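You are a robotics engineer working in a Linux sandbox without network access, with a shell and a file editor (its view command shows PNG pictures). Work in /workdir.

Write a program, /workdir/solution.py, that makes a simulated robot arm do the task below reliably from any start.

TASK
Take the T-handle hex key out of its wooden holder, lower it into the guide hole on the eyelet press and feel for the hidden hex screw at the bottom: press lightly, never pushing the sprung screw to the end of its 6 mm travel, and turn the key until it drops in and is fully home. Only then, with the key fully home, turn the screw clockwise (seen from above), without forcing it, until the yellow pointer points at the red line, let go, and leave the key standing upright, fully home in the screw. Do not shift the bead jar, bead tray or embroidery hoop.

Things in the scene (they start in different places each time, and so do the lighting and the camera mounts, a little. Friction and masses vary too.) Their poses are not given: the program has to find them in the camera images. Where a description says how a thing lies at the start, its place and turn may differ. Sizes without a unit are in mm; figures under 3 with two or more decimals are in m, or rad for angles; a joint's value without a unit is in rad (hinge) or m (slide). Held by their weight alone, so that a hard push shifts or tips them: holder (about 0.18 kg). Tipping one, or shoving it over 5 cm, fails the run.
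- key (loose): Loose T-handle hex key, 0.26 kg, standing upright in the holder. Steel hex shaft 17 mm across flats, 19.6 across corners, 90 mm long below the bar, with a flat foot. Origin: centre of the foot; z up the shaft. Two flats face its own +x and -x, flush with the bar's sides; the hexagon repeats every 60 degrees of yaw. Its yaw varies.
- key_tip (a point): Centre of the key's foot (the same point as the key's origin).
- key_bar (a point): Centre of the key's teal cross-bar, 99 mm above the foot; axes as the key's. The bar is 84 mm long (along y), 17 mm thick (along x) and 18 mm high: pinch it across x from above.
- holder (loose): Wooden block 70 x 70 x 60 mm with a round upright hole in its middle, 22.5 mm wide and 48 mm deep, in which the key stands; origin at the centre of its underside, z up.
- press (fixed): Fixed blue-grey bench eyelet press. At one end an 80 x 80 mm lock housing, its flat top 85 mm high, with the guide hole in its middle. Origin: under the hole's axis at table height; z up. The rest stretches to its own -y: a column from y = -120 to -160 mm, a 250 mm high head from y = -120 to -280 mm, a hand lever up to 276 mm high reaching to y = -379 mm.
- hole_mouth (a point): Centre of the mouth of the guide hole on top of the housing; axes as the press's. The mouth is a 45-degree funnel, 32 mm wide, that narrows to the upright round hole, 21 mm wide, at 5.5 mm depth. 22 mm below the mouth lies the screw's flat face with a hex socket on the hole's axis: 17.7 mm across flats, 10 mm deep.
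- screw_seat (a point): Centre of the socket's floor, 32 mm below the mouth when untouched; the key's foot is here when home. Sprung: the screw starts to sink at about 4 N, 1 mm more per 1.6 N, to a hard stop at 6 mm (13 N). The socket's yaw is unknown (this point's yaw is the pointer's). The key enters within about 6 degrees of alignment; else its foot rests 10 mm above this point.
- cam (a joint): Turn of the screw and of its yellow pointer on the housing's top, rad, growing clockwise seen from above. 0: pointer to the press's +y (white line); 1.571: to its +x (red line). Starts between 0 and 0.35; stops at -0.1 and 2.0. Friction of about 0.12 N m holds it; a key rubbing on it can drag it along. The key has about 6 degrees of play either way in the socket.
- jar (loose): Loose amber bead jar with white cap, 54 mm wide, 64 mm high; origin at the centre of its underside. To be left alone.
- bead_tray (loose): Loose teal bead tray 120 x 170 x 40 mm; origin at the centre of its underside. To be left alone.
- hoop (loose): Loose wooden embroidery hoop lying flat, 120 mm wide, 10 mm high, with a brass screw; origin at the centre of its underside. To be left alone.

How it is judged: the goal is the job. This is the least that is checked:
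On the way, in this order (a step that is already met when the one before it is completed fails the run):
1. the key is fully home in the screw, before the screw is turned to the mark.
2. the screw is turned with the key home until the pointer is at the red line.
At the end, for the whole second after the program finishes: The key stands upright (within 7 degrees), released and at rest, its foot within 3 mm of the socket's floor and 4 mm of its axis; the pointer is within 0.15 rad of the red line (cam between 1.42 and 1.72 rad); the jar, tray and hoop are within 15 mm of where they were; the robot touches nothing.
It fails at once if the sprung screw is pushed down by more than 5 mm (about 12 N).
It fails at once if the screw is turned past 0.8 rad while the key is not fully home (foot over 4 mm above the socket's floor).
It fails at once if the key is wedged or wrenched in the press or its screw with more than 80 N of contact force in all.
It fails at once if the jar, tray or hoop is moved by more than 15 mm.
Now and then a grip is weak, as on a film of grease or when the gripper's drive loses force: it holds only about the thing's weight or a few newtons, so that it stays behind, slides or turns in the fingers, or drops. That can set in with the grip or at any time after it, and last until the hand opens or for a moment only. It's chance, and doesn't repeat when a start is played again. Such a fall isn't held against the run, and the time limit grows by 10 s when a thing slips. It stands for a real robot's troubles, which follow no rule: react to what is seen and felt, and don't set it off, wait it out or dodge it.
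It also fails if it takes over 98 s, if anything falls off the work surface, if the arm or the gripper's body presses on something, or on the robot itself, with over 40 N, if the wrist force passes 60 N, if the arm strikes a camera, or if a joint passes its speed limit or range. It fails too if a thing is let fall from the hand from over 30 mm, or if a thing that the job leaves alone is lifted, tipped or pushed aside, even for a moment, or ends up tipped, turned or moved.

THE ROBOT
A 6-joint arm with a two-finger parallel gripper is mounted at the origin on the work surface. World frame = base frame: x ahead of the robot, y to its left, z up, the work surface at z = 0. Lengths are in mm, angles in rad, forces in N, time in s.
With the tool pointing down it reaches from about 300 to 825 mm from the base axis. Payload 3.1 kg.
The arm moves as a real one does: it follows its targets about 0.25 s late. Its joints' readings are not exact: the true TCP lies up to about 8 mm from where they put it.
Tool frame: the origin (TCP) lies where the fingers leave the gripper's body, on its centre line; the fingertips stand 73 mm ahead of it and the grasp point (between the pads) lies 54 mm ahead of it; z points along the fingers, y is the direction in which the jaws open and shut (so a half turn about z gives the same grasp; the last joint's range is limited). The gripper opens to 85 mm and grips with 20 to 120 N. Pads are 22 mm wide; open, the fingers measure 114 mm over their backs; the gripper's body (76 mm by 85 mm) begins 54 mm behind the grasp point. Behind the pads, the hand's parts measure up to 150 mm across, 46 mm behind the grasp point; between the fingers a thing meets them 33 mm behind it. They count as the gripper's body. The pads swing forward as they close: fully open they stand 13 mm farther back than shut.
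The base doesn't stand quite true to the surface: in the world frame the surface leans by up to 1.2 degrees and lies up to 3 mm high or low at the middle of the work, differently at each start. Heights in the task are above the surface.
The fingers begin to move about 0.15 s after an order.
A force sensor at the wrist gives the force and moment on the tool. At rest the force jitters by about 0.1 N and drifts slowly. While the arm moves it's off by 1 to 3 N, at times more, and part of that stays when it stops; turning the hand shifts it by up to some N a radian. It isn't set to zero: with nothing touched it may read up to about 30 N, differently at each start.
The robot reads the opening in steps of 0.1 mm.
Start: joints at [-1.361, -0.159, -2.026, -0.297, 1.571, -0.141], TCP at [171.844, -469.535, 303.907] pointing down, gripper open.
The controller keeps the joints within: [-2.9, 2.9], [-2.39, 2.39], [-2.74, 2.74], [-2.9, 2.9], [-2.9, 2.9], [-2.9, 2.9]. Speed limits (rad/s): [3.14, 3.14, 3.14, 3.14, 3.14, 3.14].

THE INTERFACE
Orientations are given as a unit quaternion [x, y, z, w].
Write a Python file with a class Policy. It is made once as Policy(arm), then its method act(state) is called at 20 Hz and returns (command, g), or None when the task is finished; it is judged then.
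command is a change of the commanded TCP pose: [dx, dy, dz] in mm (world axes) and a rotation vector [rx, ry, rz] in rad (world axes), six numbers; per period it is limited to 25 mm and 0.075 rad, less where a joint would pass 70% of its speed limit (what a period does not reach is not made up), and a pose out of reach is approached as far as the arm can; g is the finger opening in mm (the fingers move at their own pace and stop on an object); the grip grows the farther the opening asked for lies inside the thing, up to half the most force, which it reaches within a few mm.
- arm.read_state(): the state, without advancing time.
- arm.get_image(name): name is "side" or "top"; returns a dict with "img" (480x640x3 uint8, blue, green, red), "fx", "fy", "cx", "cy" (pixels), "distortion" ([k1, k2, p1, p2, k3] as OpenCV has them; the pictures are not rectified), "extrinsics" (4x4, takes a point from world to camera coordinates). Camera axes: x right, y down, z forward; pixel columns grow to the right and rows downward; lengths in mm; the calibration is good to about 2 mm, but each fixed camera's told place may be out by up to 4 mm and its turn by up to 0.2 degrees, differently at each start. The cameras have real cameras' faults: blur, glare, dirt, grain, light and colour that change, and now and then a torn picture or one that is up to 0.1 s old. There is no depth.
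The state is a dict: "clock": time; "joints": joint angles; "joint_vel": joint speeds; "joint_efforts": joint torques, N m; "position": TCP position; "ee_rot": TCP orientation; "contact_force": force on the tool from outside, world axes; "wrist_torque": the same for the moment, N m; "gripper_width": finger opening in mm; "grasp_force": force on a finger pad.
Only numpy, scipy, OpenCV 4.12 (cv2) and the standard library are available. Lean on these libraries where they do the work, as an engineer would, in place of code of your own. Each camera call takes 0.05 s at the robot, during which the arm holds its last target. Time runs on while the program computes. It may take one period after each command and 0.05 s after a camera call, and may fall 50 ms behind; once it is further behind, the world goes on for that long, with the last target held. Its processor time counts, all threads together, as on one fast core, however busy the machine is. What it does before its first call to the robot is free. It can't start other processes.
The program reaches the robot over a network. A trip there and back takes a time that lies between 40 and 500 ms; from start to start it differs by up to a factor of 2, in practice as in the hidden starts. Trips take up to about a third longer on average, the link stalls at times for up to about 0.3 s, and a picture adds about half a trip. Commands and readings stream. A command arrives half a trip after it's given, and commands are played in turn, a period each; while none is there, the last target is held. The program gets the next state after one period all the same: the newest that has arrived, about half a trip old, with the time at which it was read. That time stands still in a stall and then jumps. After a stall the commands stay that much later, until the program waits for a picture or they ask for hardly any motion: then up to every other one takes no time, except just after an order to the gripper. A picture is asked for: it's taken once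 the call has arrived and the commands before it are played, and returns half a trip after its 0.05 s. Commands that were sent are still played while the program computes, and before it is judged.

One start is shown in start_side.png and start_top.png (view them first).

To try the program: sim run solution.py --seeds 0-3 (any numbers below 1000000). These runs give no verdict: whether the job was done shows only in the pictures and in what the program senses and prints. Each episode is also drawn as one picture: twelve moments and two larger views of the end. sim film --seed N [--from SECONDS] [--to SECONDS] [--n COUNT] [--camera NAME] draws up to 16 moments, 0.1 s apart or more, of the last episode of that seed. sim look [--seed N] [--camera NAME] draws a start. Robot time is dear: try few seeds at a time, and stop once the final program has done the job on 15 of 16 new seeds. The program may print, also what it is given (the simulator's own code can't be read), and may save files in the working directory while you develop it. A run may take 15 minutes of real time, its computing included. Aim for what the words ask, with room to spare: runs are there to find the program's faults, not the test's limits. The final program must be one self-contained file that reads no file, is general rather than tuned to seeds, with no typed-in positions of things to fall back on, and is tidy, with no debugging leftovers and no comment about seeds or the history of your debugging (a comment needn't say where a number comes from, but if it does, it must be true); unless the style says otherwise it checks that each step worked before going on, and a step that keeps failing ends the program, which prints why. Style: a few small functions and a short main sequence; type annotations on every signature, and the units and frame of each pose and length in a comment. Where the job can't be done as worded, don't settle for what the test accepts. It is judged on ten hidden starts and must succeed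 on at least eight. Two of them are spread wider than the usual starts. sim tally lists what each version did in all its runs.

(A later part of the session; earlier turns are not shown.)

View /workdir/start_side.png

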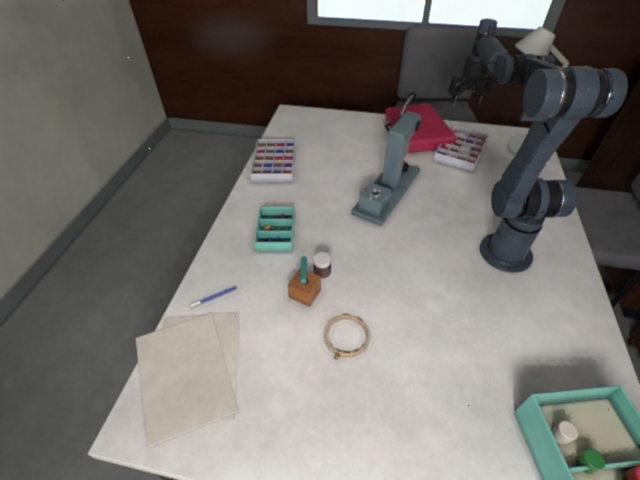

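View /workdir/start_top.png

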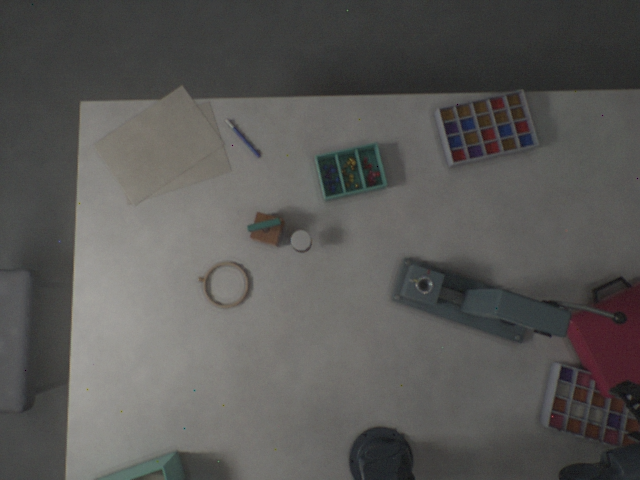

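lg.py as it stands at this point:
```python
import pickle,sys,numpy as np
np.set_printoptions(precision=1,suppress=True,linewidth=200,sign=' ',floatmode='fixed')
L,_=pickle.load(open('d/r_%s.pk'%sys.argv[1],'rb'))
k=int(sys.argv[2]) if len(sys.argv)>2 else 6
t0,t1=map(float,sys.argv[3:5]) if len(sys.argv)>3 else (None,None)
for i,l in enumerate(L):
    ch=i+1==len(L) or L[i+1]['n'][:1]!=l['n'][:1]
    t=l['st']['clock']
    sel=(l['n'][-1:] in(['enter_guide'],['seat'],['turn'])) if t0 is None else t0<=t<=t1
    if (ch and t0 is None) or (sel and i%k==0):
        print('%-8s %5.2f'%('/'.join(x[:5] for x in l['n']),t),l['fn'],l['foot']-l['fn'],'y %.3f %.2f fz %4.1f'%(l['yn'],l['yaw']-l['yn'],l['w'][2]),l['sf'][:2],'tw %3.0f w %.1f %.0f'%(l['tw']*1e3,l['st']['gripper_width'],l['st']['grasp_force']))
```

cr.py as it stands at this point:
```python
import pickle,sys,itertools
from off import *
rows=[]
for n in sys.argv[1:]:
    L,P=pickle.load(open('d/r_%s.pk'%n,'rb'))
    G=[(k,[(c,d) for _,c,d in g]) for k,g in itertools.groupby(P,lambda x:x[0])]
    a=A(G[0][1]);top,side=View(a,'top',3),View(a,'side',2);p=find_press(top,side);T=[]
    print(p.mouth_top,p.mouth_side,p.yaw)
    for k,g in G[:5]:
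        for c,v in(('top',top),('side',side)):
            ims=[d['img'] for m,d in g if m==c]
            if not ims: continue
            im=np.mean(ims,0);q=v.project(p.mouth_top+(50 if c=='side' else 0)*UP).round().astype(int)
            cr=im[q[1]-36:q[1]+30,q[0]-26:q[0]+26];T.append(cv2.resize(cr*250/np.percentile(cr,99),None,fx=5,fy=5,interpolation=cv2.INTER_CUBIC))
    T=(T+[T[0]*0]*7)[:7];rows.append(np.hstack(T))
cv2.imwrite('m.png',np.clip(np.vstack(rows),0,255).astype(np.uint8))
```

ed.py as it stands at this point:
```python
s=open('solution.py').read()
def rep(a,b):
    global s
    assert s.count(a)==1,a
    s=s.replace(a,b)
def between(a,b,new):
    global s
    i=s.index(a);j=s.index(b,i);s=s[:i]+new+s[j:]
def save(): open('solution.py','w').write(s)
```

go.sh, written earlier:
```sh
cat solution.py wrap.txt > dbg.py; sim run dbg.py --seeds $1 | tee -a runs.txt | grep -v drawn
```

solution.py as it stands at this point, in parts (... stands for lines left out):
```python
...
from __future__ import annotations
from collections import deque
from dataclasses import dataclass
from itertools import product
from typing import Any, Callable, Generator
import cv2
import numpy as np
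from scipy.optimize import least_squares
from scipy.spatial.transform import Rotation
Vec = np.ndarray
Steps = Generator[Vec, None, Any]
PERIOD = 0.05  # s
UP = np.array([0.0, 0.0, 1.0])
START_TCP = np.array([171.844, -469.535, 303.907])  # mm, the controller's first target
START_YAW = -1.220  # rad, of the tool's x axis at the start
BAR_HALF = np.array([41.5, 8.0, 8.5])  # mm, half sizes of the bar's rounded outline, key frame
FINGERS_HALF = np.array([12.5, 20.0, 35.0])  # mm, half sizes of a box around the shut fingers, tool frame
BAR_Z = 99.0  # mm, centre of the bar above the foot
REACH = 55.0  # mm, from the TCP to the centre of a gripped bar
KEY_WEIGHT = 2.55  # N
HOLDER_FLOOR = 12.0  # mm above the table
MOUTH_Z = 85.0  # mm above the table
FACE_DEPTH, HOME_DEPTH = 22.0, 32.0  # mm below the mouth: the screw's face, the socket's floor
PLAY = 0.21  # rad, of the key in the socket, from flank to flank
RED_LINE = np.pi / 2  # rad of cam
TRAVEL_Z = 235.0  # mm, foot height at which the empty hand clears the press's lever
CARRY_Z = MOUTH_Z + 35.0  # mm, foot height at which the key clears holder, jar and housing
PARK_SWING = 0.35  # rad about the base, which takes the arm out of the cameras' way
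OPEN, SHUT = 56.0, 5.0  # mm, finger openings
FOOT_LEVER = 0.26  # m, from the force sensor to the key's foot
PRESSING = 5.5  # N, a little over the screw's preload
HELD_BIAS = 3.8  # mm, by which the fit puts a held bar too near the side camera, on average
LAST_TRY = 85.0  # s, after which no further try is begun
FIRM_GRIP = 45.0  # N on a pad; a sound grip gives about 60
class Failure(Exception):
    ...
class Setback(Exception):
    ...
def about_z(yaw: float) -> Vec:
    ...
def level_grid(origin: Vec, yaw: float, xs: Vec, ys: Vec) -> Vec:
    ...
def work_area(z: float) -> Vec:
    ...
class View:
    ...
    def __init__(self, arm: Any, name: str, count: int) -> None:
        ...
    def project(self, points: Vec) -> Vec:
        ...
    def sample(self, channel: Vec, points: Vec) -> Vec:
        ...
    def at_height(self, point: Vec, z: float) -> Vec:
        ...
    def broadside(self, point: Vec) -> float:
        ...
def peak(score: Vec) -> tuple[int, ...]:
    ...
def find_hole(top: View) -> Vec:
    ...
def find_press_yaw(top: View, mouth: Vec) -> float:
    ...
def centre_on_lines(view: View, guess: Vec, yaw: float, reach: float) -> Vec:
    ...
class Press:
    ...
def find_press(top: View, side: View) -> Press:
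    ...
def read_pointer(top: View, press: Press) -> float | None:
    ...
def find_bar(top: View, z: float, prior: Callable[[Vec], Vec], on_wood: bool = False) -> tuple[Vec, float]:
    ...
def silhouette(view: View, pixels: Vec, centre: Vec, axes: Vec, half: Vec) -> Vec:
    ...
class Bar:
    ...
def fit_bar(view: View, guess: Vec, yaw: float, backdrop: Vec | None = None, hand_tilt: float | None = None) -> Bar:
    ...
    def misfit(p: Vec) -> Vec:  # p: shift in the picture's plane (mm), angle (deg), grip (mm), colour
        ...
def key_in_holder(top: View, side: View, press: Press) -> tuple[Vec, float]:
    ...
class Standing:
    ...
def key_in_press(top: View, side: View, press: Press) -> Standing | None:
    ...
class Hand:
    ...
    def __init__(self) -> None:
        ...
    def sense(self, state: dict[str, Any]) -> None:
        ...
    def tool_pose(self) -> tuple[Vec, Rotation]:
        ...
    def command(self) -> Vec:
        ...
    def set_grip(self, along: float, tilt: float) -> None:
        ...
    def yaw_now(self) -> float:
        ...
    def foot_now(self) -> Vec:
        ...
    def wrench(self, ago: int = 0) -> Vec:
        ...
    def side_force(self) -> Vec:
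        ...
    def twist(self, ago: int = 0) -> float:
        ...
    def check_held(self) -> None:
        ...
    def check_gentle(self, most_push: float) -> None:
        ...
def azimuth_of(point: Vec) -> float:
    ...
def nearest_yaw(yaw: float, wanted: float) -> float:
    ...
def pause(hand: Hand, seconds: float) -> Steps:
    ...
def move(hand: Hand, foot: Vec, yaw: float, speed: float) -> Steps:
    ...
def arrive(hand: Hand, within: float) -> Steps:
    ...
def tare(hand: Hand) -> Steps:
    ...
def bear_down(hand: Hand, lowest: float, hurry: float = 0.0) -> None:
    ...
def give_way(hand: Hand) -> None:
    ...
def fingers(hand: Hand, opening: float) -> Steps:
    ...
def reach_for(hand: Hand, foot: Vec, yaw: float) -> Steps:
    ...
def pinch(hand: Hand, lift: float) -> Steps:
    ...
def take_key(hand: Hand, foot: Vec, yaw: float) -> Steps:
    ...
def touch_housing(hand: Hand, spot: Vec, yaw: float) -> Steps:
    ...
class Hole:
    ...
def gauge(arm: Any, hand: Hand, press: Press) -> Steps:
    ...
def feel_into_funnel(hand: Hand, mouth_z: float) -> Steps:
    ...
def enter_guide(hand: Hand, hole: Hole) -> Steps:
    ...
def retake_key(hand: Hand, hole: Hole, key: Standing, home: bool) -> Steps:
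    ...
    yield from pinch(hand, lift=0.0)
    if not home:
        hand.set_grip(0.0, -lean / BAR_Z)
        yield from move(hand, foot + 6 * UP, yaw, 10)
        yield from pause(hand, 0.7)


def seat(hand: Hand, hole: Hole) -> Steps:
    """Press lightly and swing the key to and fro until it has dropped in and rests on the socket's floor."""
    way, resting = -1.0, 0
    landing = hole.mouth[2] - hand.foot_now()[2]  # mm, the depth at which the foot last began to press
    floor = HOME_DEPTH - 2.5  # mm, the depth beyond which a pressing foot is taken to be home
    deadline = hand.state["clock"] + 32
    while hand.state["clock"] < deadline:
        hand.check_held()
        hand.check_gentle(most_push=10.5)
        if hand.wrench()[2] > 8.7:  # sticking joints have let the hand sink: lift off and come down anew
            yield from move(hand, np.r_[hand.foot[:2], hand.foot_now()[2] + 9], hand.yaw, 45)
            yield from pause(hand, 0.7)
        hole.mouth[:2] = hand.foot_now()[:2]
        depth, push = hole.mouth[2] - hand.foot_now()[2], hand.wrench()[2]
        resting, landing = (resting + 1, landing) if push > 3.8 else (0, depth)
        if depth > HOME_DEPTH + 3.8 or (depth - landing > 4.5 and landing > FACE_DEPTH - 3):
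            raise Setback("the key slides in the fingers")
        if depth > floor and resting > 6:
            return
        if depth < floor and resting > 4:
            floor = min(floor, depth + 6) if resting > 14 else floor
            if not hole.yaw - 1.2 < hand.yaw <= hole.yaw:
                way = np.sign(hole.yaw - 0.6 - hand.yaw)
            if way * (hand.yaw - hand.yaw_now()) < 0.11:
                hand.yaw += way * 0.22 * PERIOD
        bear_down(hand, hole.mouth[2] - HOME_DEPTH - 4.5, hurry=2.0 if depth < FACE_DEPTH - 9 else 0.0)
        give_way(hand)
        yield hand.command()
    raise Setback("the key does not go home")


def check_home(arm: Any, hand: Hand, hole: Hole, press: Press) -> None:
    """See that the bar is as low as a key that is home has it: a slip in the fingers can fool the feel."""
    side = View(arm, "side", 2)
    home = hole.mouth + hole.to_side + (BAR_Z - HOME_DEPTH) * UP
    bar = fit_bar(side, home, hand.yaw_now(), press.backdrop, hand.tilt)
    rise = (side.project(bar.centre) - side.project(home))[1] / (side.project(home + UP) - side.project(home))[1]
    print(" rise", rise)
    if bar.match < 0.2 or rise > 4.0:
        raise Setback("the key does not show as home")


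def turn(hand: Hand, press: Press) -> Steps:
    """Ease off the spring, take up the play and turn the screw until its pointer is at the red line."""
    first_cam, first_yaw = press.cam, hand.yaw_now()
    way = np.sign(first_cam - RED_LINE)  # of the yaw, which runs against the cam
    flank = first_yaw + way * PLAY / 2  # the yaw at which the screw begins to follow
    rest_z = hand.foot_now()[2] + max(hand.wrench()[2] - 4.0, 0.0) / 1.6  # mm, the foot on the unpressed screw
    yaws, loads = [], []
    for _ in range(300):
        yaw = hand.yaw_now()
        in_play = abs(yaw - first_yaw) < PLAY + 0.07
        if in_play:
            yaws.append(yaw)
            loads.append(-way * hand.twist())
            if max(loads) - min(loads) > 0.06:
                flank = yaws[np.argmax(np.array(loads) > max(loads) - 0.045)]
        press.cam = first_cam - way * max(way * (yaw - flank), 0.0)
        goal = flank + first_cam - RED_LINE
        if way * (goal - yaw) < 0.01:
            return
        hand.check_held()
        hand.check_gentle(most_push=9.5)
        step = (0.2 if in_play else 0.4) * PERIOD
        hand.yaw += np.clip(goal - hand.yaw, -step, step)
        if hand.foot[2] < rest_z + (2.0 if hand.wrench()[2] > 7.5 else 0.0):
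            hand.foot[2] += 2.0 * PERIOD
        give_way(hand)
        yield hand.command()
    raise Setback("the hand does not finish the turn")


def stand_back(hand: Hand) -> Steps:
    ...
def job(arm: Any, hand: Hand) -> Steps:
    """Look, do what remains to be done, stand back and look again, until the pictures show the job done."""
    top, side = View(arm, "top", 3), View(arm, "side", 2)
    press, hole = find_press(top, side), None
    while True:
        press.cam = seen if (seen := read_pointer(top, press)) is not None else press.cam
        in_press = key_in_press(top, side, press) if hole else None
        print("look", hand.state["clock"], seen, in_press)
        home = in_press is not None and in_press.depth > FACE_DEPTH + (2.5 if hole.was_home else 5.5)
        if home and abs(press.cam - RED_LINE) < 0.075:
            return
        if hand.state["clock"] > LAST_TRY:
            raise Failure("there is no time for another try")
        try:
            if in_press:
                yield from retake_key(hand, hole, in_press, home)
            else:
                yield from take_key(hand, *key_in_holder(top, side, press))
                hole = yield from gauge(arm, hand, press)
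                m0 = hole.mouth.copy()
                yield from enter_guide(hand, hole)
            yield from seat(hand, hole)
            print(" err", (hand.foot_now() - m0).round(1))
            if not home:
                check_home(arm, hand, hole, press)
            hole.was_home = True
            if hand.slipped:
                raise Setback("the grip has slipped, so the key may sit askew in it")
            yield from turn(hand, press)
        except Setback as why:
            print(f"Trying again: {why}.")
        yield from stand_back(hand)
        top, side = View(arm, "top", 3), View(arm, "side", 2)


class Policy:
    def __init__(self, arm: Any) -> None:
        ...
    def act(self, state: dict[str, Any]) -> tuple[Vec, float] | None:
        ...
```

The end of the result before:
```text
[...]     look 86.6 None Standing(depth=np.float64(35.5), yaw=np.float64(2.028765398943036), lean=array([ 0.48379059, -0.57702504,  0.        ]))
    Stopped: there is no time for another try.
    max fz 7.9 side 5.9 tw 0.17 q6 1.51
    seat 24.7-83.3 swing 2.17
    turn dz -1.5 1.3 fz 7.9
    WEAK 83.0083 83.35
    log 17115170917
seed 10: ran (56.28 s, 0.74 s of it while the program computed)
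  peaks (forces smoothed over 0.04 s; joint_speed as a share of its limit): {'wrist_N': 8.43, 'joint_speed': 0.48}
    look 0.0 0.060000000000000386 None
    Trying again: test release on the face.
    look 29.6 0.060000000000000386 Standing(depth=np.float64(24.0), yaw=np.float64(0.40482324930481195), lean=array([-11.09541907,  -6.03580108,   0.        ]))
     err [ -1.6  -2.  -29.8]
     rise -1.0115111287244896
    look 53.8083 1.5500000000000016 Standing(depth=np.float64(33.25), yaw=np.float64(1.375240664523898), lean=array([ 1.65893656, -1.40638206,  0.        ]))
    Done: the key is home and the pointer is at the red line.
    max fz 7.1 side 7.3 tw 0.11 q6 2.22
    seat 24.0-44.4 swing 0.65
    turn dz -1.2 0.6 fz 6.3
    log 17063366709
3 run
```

```bash
cd /workdir; python3 lg.py 17115170917 10 34 53; python3 lg.py 17080601947 14 36 62; python3 cr.py 17115170917 17080601947
```

View /workdir/m.png

```text
retak/reach/move 34.03 [ 569.1 -100.7  105.0] [-0.1  0.3 -7.6] y 0.501 0.00 fz  2.5 [-0.1 -0.1] tw   5 w 56.0 0
retak/reach/move 34.47 [ 568.9 -100.7   94.5] [  0.0   0.3 -32.0] y 0.501 -0.00 fz  2.5 [-0.1 -0.1] tw   2 w 56.0 0
retak/reach/arriv 35.03 [ 568.8 -100.6   63.0] [ 0.2  0.3 -4.2] y 0.501 -0.00 fz  2.4 [-0.1 -0.1] tw   1 w 56.0 0
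retak/pinch/finge 35.53 [ 568.8 -100.7   58.9] [ 0.1  0.3 -0.2] y 0.501 -0.00 fz  2.6 [-0.0  0.0] tw  -7 w 56.0 0
retak/pinch/finge 36.03 [ 568.8 -100.6   58.8] [ 0.1  0.2 -0.0] y 0.501 -0.00 fz  3.0 [-0.1  0.3] tw   8 w 18.9 0
retak/move 36.52 [571.2 -99.3  58.7] [-0.7 -0.3  0.8] y 0.501 -0.00 fz  1.4 [ 0.2  0.3] tw   3 w 15.9 62
retak/move 37.03 [569.6 -99.4  57.3] [-3.0 -2.4  5.7] y 0.504 -0.00 fz -0.3 [ 4.3 -1.6] tw  54 w 15.9 62
retak/pause 37.52 [ 565.4 -102.3   63.0] [-0.8 -0.5  1.7] y 0.501 -0.00 fz -0.3 [-0.1  0.0] tw -62 w 15.9 62
retak/pause 38.03 [ 564.5 -103.0   64.7] [ 0.1  0.3  0.1] y 0.501 0.00 fz -0.2 [-0.2 -0.1] tw   2 w 15.9 62
seat     38.53 [ 564.5 -103.0   64.7] [ 0.1  0.3 -2.2] y 0.501 -0.00 fz -0.4 [-0.2 -0.1] tw  -4 w 15.9 62
seat     39.02 [ 564.6 -103.0   63.8] [ 0.1  0.3 -2.2] y 0.501 -0.00 fz -0.2 [-0.2 -0.1] tw   2 w 15.9 62
seat     39.53 [ 564.5 -103.0   61.1] [ 0.2  0.3 -2.2] y 0.501 0.00 fz -0.3 [-0.2 -0.1] tw   8 w 15.9 62
seat     40.03 [ 564.8 -103.1   59.1] [-0.1  0.3 -1.9] y 0.501 -0.00 fz  1.4 [-0.2  0.1] tw  -7 w 15.9 62
seat     40.52 [ 564.8 -103.1   57.7] [-0.1  0.3 -1.1] y 0.501 -0.04 fz  5.3 [-0.2  0.1] tw   5 w 15.9 62
seat     41.02 [ 564.4 -103.0   55.9] [ 0.4  0.2 -2.1] y 0.438 -0.05 fz  0.8 [ 2.7 -1.0] tw 120 w 15.9 62
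seat     41.53 [ 564.8 -103.3   54.3] [ 0.1  0.6 -1.1] y 0.391 -0.03 fz  5.5 [ 0.3  2.2] tw   3 w 15.9 62
seat     42.03 [ 564.9 -103.0   53.5] [ 0.1  0.6 -0.3] y 0.335 -0.09 fz  6.6 [ 0.8  2.6] tw  10 w 15.9 63
seat     42.52 [ 564.9 -102.9   53.4] [ 0.2  0.6 -0.2] y 0.229 -0.09 fz  6.5 [ 1.8  1.6] tw   1 w 15.9 63
seat     43.03 [ 565.0 -102.7   53.3] [ 0.3  0.6 -0.1] y 0.117 -0.09 fz  6.8 [ 2.3  0.4] tw   5 w 15.9 63
seat     43.53 [ 565.1 -102.7   53.3] [ 0.4  0.5 -0.1] y 0.007 -0.09 fz  6.6 [ 2.3 -0.7] tw  -1 w 15.9 63
seat     44.02 [ 565.3 -102.6   53.2] [ 0.4  0.4  0.0] y -0.099 -0.08 fz  6.7 [ 2.3 -0.9] tw  -1 w 15.9 63
seat     44.52 [ 565.4 -102.7   53.1] [ 0.6  0.3  0.2] y -0.183 -0.11 fz  7.0 [ 2.4 -1.0] tw   5 w 15.9 63
seat     45.03 [ 565.4 -102.7   52.7] [ 0.9  0.3  0.5] y -0.294 -0.11 fz  7.1 [ 3.4 -1.3] tw   8 w 15.9 63
seat     45.49 [ 565.4 -102.9   52.3] [ 1.4  0.2  0.9] y -0.395 -0.12 fz  6.7 [ 4.0 -2.2] tw  -3 w 15.9 63
seat     46.03 [ 566.3 -103.3   52.8] [ 0.6  0.4  0.5] y -0.514 -0.10 fz  6.5 [-0.6 -1.2] tw  -8 w 15.9 63
seat     46.52 [ 566.5 -103.5   53.0] [ 0.3  0.6  0.2] y -0.622 -0.10 fz  6.2 [-1.6 -1.0] tw   9 w 15.9 63
seat     47.03 [ 566.5 -103.6   53.1] [ 0.1  0.6  0.1] y -0.719 0.06 fz  5.7 [-1.7 -1.1] tw  -2 w 15.9 63
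seat     47.53 [ 566.6 -103.3   52.6] [ 0.0  0.2 -1.9] y -0.640 0.06 fz  1.5 [-0.0 -1.0] tw -87 w 15.9 62
seat     48.03 [ 566.7 -103.4   50.9] [-0.3  0.2 -2.2] y -0.579 0.00 fz  0.1 [-2.1 -0.6] tw -32 w 15.9 62
seat     48.52 [ 566.6 -103.4   49.2] [-0.4  0.2 -1.5] y -0.577 -0.00 fz  4.1 [-2.7 -0.4] tw   0 w 15.9 62
turn     49.42 [ 566.2 -103.3   47.8] [-0.2  0.1  0.2] y -0.576 -0.06 fz  6.5 [-0.3 -0.9] tw  -4 w 15.9 63
turn     49.92 [ 565.7 -103.9   47.4] [ 0.3  0.7  1.5] y -0.662 -0.08 fz  6.8 [ 0.6 -0.3] tw  90 w 15.9 63
turn     50.42 [ 565.3 -104.2   47.2] [ 1.3  0.8  2.5] y -0.762 -0.08 fz  7.9 [ 5.6 -1.7] tw  51 w 15.9 63
turn     50.92 [ 565.9 -103.9   48.3] [ 1.3  0.2  1.5] y -0.860 -0.09 fz  5.7 [ 4.0 -1.5] tw   6 w 15.9 62
turn     51.42 [ 566.4 -103.9   49.3] [ 1.1  0.2  0.5] y -0.997 -0.15 fz  4.3 [ 0.9 -0.6] tw  -3 w 15.9 62
turn     51.92 [ 566.1 -104.0   49.7] [ 1.3  0.2  0.1] y -1.191 -0.16 fz  1.2 [ 1.9 -1.0] tw  12 w 15.9 62
stand/finge 52.42 [ 566.2 -104.0   49.8] [ 1.5  0.2  0.1] y -1.387 -0.06 fz -0.4 [ 2.2 -1.6] tw 422 w 15.9 62
stand/finge/pause 52.92 [ 568.1 -100.0   49.8] [-0.5 -3.8  0.0] y -1.439 -0.01 fz  2.6 [ 0.5 -0.2] tw -558 w 56.0 0
retak/reach/arriv 36.66 [ 627.4 -119.5   66.2] [-0.1 -0.1 -5.8] y 0.474 -0.00 fz  2.7 [ 0.0 -0.1] tw  -5 w 56.0 0
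retak/pinch/finge 37.36 [ 627.5 -119.5   60.4] [-0.1 -0.1 -0.1] y 0.474 -0.00 fz  2.7 [-0.0  0.0] tw   3 w 56.0 0
retak/move 38.05 [ 633.9 -116.6   61.2] [-0.4  0.2 -0.3] y 0.478 -0.00 fz  3.4 [ 0.8 -0.2] tw  30 w 15.9 61
retak/move 38.76 [ 631.8 -117.9   59.6] [-3.6 -1.3  3.0] y 0.474 0.00 fz  6.8 [ 2.8 -1.1] tw  30 w 15.9 61
retak/move 39.37 [ 625.1 -120.8   62.4] [-4.9 -2.4  2.6] y 0.474 0.00 fz -0.4 [ 4.7 -1.6] tw -34 w 15.9 61
retak/move 40.16 [ 618.4 -124.3   65.4] [-2.7 -1.3  1.0] y 0.474 0.00 fz -0.9 [ 2.3 -0.5] tw -14 w 15.9 61
retak/pause 40.86 [ 615.8 -125.6   66.3] [-0.1  0.1  0.0] y 0.474 0.00 fz -0.8 [ 1.7 -0.2] tw   4 w 15.9 61
seat     41.56 [ 615.8 -125.7   66.4] [ 0.0  0.2 -2.3] y 0.474 0.00 fz -0.4 [-0.2  0.2] tw   9 w 15.9 61
seat     42.26 [ 615.9 -125.8   63.1] [-0.1  0.2 -2.2] y 0.474 0.00 fz -0.0 [ 0.7  0.1] tw  -4 w 15.9 61
seat     42.96 [ 616.1 -125.8   61.2] [-0.3  0.3 -1.1] y 0.474 -0.04 fz  5.5 [-0.3  0.4] tw   4 w 15.9 61
seat     43.66 [ 615.9 -126.8   60.5] [-0.1  1.3 -0.4] y 0.361 -0.09 fz  7.0 [ 1.7  0.7] tw  -8 w 15.9 61
seat     44.36 [ 616.0 -125.9   60.4] [ 0.2  0.4 -0.3] y 0.209 -0.09 fz  6.7 [ 2.4 -0.8] tw -14 w 15.9 61
seat     45.06 [ 616.2 -126.3   60.1] [ 0.2  0.6  0.0] y 0.055 -0.09 fz  6.6 [ 2.3 -0.9] tw  10 w 15.9 62
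seat     45.76 [ 616.4 -127.0   60.1] [ 0.4  1.2  0.0] y -0.101 -0.09 fz  7.4 [ 2.1 -0.9] tw   6 w 15.9 61
seat     46.46 [ 616.6 -126.8   59.9] [ 0.4  0.9  0.2] y -0.254 -0.09 fz  7.5 [ 1.3 -1.4] tw  -5 w 15.9 62
seat     47.16 [ 616.3 -126.6   59.4] [ 0.9  0.4  0.8] y -0.407 -0.09 fz  8.5 [ 2.3 -2.5] tw  42 w 15.9 62
seat     47.86 [ 616.0 -126.9   60.2] [ 1.2  0.7  8.1] y -0.494 0.00 fz  6.0 [ 5.8 -3.9] tw  25 w 15.9 61
seat     48.56 [ 615.8 -126.9   61.2] [ 2.0  0.4 -1.5] y -0.496 0.00 fz  3.6 [ 7.5 -4.4] tw  -4 w 15.9 61
seat     49.26 [ 617.5 -127.0   59.2] [ 0.5  0.1  0.8] y -0.507 -0.06 fz  8.9 [-1.3 -1.3] tw -12 w 15.9 62
seat     49.96 [ 617.0 -126.9   61.3] [ 1.0  0.1  6.9] y -0.570 -0.00 fz  5.5 [ 3.4 -3.1] tw  17 w 15.9 61
seat     50.66 [ 616.9 -126.9   62.4] [ 1.5 -0.3 -1.9] y -0.571 0.00 fz  2.4 [ 4.6 -3.5] tw   7 w 15.9 61
seat     51.36 [ 618.6 -127.4   60.8] [-0.5  0.0 -0.4] y -0.578 -0.07 fz  6.8 [-3.8 -0.9] tw  -4 w 15.9 62
seat     52.06 [ 617.3 -127.4   59.6] [ 0.4 -0.1  0.7] y -0.715 0.00 fz  8.1 [ 0.0 -1.6] tw  29 w 15.9 62
seat     52.75 [ 618.0 -126.4   59.9] [-0.2 -1.3  0.5] y -0.649 0.09 fz  6.8 [ 0.2 -3.0] tw -54 w 15.9 62
seat     53.46 [ 618.3 -127.3   59.6] [-0.9 -0.7  0.7] y -0.493 0.09 fz  7.7 [-1.2 -1.1] tw   1 w 15.9 62
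seat     54.16 [ 618.0 -127.1   61.0] [-0.5 -0.9  7.4] y -0.376 0.00 fz  7.6 [-0.7 -0.6] tw  -4 w 15.9 61
seat     54.86 [ 615.9 -127.2   64.0] [ 1.8 -0.9 -2.2] y -0.373 0.00 fz -1.9 [ 6.0 -1.7] tw  21 w 15.9 60
seat     55.56 [ 617.8 -127.7   62.0] [ 0.3 -0.5 -1.7] y -0.373 0.00 fz  3.9 [-1.1  0.9] tw   8 w 15.9 61
seat     56.26 [ 618.5 -127.8   60.6] [-0.5 -0.3 -0.5] y -0.335 0.08 fz  6.5 [-1.4  1.0] tw   4 w 15.9 62
seat     56.96 [ 618.9 -127.7   60.4] [-1.3 -0.2 -0.4] y -0.184 0.09 fz  7.1 [-4.2  1.6] tw -31 w 15.9 62
seat     57.66 [ 618.4 -127.0   59.2] [-1.3 -0.7  0.9] y -0.029 0.08 fz  8.6 [-1.8  0.9] tw   5 w 15.9 62
seat     58.36 [ 615.7 -126.7   59.8] [ 1.4 -1.0  8.2] y 0.066 0.00 fz -1.9 [ 8.1 -2.3] tw   1 w 15.9 60
seat     59.06 [ 615.6 -127.2   62.6] [ 1.8 -0.5 -2.2] y 0.066 0.00 fz  0.0 [ 5.8 -1.2] tw   5 w 15.9 60
seat     59.76 [ 617.7 -126.8   59.1] [-0.1 -1.0 -2.2] y 0.069 -0.00 fz  0.2 [-1.9  0.8] tw  24 w 15.9 61
seat     60.46 [ 617.9 -127.2   56.5] [-1.2 -0.1 -2.0] y 0.068 -0.00 fz  1.2 [-5.2  3.2] tw  32 w 15.9 61
seat     61.16 [ 616.7 -127.2   53.7] [-0.5  0.4 -2.1] y 0.068 -0.00 fz  0.7 [-1.2  3.1] tw  -3 w 15.9 61
seat     61.85 [ 616.5 -127.1   51.6] [-0.4  0.9 -1.2] y 0.066 0.00 fz  5.1 [-0.3  3.7] tw  17 w 15.9 61
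[ 567.84 -111.09   85.  ] [ 568.58 -102.69   85.  ] -0.29670597283903605
[ 622.41 -130.1    85.  ] [ 615.75 -133.54   85.  ] -0.1658062789394613
```

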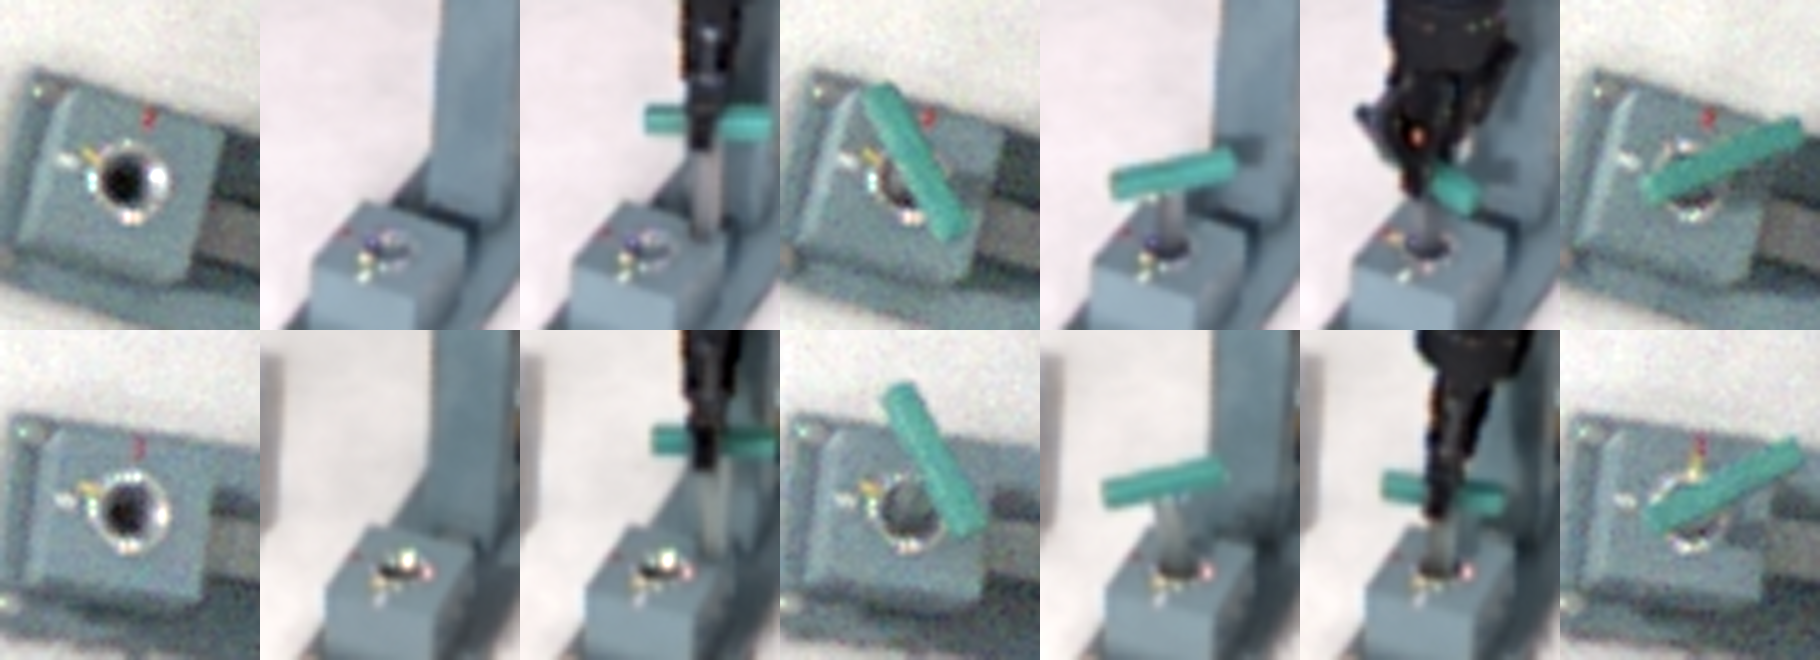

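```bash
cd /workdir; python3 - <<'E'
from ed import *
between("def seat(","def check_home",'''def seat(hand: Hand, hole: Hole) -> Steps:
    """Press lightly and swing the key to and fro until it has dropped in and rests on the socket's floor."""
    way, hold_yaw = -1.0, hand.yaw  # the sense of the swing, and the yaw (rad) to keep between swings
    resting, patience = 0, 4  # periods for which the foot has pressed, and must have before a swing
    landing, face = 0.0, None  # mm, depths at which the foot last began to press, and pressed on the face
    deadline = hand.state["clock"] + 32
    while hand.state["clock"] < deadline:
        hand.check_held()
        hand.check_gentle(most_push=10.5)
        if hand.wrench()[2] > 8.7:  # sticking joints have let the hand sink: lift off and come down anew
            yield from move(hand, np.r_[hand.foot[:2], hand.foot_now()[2] + 9], hand.yaw, 45)
            yield from pause(hand, 0.7)
            resting, hold_yaw = 0, hand.yaw
        hole.mouth[:2] = hand.foot_now()[:2]
        depth, pressing = hole.mouth[2] - hand.foot_now()[2], hand.wrench()[2] > 3.8
        if resting > patience and (not pressing or way * (hand.twist(ago=10) - hand.twist()) > 0.075):
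            # It has dropped in or met a flank: back off, or it would hang on the flank and drag the screw.
            way, hold_yaw, resting, patience = -way, hand.yaw_now() - way * 0.03, 0, 20
        resting, landing = (resting + 1, landing) if pressing else (0, depth)
        if depth > HOME_DEPTH + 3.8 or (landing > FACE_DEPTH - 3 and depth > landing + 4.5):
            raise Setback("the key slides in the fingers")
        low_enough = depth > (HOME_DEPTH - 2.5 if face is None else face + 7.5)
        if low_enough and resting > 6:
            return
        if resting > patience and not low_enough:
            face = depth if face is None and resting > 14 else face
            if not hole.yaw - 1.2 < hand.yaw <= hole.yaw:
                way = np.sign(hole.yaw - 0.6 - hand.yaw)
            hand.yaw += way * 0.22 * PERIOD * (way * (hand.yaw - hand.yaw_now()) < 0.11)
            hold_yaw = hand.yaw
        hand.yaw += np.clip(hold_yaw - hand.yaw, -0.04, 0.04)
        bear_down(hand, hole.mouth[2] - HOME_DEPTH - 4.5, hurry=2.0 if depth < FACE_DEPTH - 9 else 0.0)
        give_way(hand)
        yield hand.command()
    raise Setback("the key does not go home")


''')
rep("def turn(hand: Hand, press: Press)","def turn(hand: Hand, hole: Hole, press: Press)")
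rep("turn(hand, press)","turn(hand, hole, press)")
rep("    rest_z = hand.foot_now()[2] + max(hand.wrench()[2] - 4.0, 0.0) / 1.6  # mm, the foot on the unpressed screw\n",
"    sunk = max(hand.wrench()[2] - 4.0, 0.0) / 1.6  # mm, by the spring's rate\n    rest_z = min(hand.foot_now()[2] + sunk, hole.mouth[2] - HOME_DEPTH + 0.5)  # mm, the foot on the unpressed screw\n")
save()
E
cat solution.py inj.txt wrap.txt > dbg2.py; sim run dbg2.py --seeds 2,13 | tee -a runs.txt| grep -v "fit \|printed\|drawn"; bash go.sh 16-21 | grep -v "fit \|printed"
```

```text
seed 2: ran (53.63 s, 0.78 s of it while the program computed)
  peaks (forces smoothed over 0.04 s; joint_speed as a share of its limit): {'wrist_N': 8.55, 'joint_speed': 0.5}
    look 0.0 0.26000000000000056 None
    Trying again: test release on the face.
    look 30.2833 0.25000000000000056 Standing(depth=np.float64(25.75), yaw=np.float64(0.5012418659962201), lean=array([-1.95918845, 13.32168197,  0.        ]))
     err [  0.5   0.7 -32.3]
     rise -2.57214265995186
    look 51.1333 1.5600000000000018 Standing(depth=np.float64(34.25), yaw=np.float64(2.4614927739239554), lean=array([-0.37650507, -0.54184352,  0.        ]))
    Done: the key is home and the pointer is at the red line.
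    max fz 7.4 side 6.6 tw 0.12 q6 1.51
    seat 24.5-42.5 swing 0.28
    turn dz -1.0 1.5 fz 7.4
    log 17264152063
seed 13: ran (56.09 s, 0.78 s of it while the program computed)
  peaks (forces smoothed over 0.04 s; joint_speed as a share of its limit): {'wrist_N': 8.65, 'joint_speed': 0.31}
    look 0.0 0.34000000000000064 None
    Trying again: test release on the face.
    look 32.1667 0.3300000000000006 Standing(depth=np.float64(24.0), yaw=np.float64(0.4169562149330308), lean=array([ 9.79983487, -7.47842271,  0.        ]))
     err [  0.5  -2.4 -30.9]
     rise 0.6399567262674417
    look 53.6583 1.5600000000000018 Standing(depth=np.float64(32.0), yaw=np.float64(1.9720109207515528), lean=array([ 1.27621125, -0.19133808,  0.        ]))
    Done: the key is home and the pointer is at the red line.
    max fz 7.1 side 4.5 tw 0.12 q6 0.95
    seat 26.5-45.0 swing 0.45
    turn dz -1.3 0.0 fz 5.8
    log 17257315449
2 run
seed 16: ran (48.29 s, 0.67 s of it while the program computed)
  peaks (forces smoothed over 0.04 s; joint_speed as a share of its limit): {'wrist_N': 9.48, 'joint_speed': 0.4}
    look 0.0 0.010000000000000342 None
     err [  0.5  -1.  -33.3]
     rise -2.083488677663677
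    look 45.6917 1.5500000000000016 Standing(depth=np.float64(33.75), yaw=np.float64(1.599887623399964), lean=array([0.34453124, 0.91565591, 0.        ]))
    Done: the key is home and the pointer is at the red line.
    max fz 9.0 side 9.2 tw 0.13 q6 1.60
    seat 26.4-36.0 swing 0.94
    turn dz -1.0 1.1 fz 7.0
    log 17340689327
seed 17: ran (42.68 s, 0.45 s of it while the program computed)
  peaks (forces smoothed over 0.04 s; joint_speed as a share of its limit): {'wrist_N': 8.78, 'joint_speed': 0.27}
    look 0.0 0.15000000000000047 None
     err [  0.4  -0.7 -32.8]
     rise -1.6260968553360615
    look 40.3667 1.5200000000000018 Standing(depth=np.float64(32.25), yaw=np.float64(2.286302284252289), lean=array([-0.19537474, -0.27206384,  0.        ]))
    Done: the key is home and the pointer is at the red line.
    max fz 8.5 side 4.7 tw 0.11 q6 0.78
    seat 27.0-31.5 swing 0.22
    turn dz -1.3 0.0 fz 8.5
    log 17333508254
seed 18: ran (65.79 s, 0.45 s of it while the program computed)
  peaks (forces smoothed over 0.04 s; joint_speed as a share of its limit): {'wrist_N': 10.89, 'joint_speed': 0.45}
    look 0.0 0.2000000000000005 None
     err [  1.1   1.3 -32.6]
     rise -1.750799549918313
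    look 63.2667 1.5800000000000018 Standing(depth=np.float64(32.25), yaw=np.float64(1.7807543673295967), lean=array([-0.22576558,  0.01918719,  0.        ]))
    Done: the key is home and the pointer is at the red line.
    max fz 9.0 side 11.3 tw 0.11 q6 1.61
    seat 24.1-54.8 swing 4.38
    turn dz -1.0 0.7 fz 7.9
    log 17380412760
seed 19: ran (38.54 s, 0.53 s of it while the program computed)
  peaks (forces smoothed over 0.04 s; joint_speed as a share of its limit): {'wrist_N': 8.63, 'joint_speed': 0.44}
    look 0.0 0.25000000000000056 None
     err [  1.8  -0.6 -32.9]
     rise -2.473030134528175
    look 36.15 1.5500000000000016 Standing(depth=np.float64(32.75), yaw=np.float64(2.1309124890959743), lean=array([-0.93639951,  0.3411577 ,  0.        ]))
    Done: the key is home and the pointer is at the red line.
    max fz 7.8 side 7.8 tw 0.13 q6 0.91
    seat 23.0-27.7 swing 0.38
    turn dz -1.1 1.3 fz 7.8
    log 17327545122
seed 20: ran (50.14 s, 0.83 s of it while the program computed)
  peaks (forces smoothed over 0.04 s; joint_speed as a share of its limit): {'wrist_N': 9.13, 'joint_speed': 0.46}
    look 0.0 0.02000000000000035 None
     err [  0.3  -0.9 -33.2]
     rise -1.4085101412399814
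    look 47.5583 1.5700000000000016 Standing(depth=np.float64(32.5), yaw=np.float64(1.5031554034624677), lean=array([0.41049047, 1.18740354, 0.        ]))
    Done: the key is home and the pointer is at the red line.
    max fz 9.0 side 7.1 tw 0.12 q6 2.03
    seat 23.6-38.3 swing 1.91
    turn dz -0.9 1.4 fz 7.4
    log 17408982161
seed 21: ran (46.12 s, 0.53 s of it while the program computed)
  peaks (forces smoothed over 0.04 s; joint_speed as a share of its limit): {'wrist_N': 9.46, 'joint_speed': 0.3}
    look 0.0 0.3300000000000006 None
     err [  2.3  -5.9 -33.9]
     rise -3.055209612788497
    look 43.7 1.5500000000000016 Standing(depth=np.float64(35.25), yaw=np.float64(1.4044757948286055), lean=array([ 2.23391249, -0.72134306,  0.        ]))
    Done: the key is home and the pointer is at the red line.
    max fz 8.7 side 8.3 tw 0.15 q6 1.52
    seat 27.2-35.3 swing 1.12
    turn dz -0.9 1.2 fz 7.4
    log 17409415110
6 run
```

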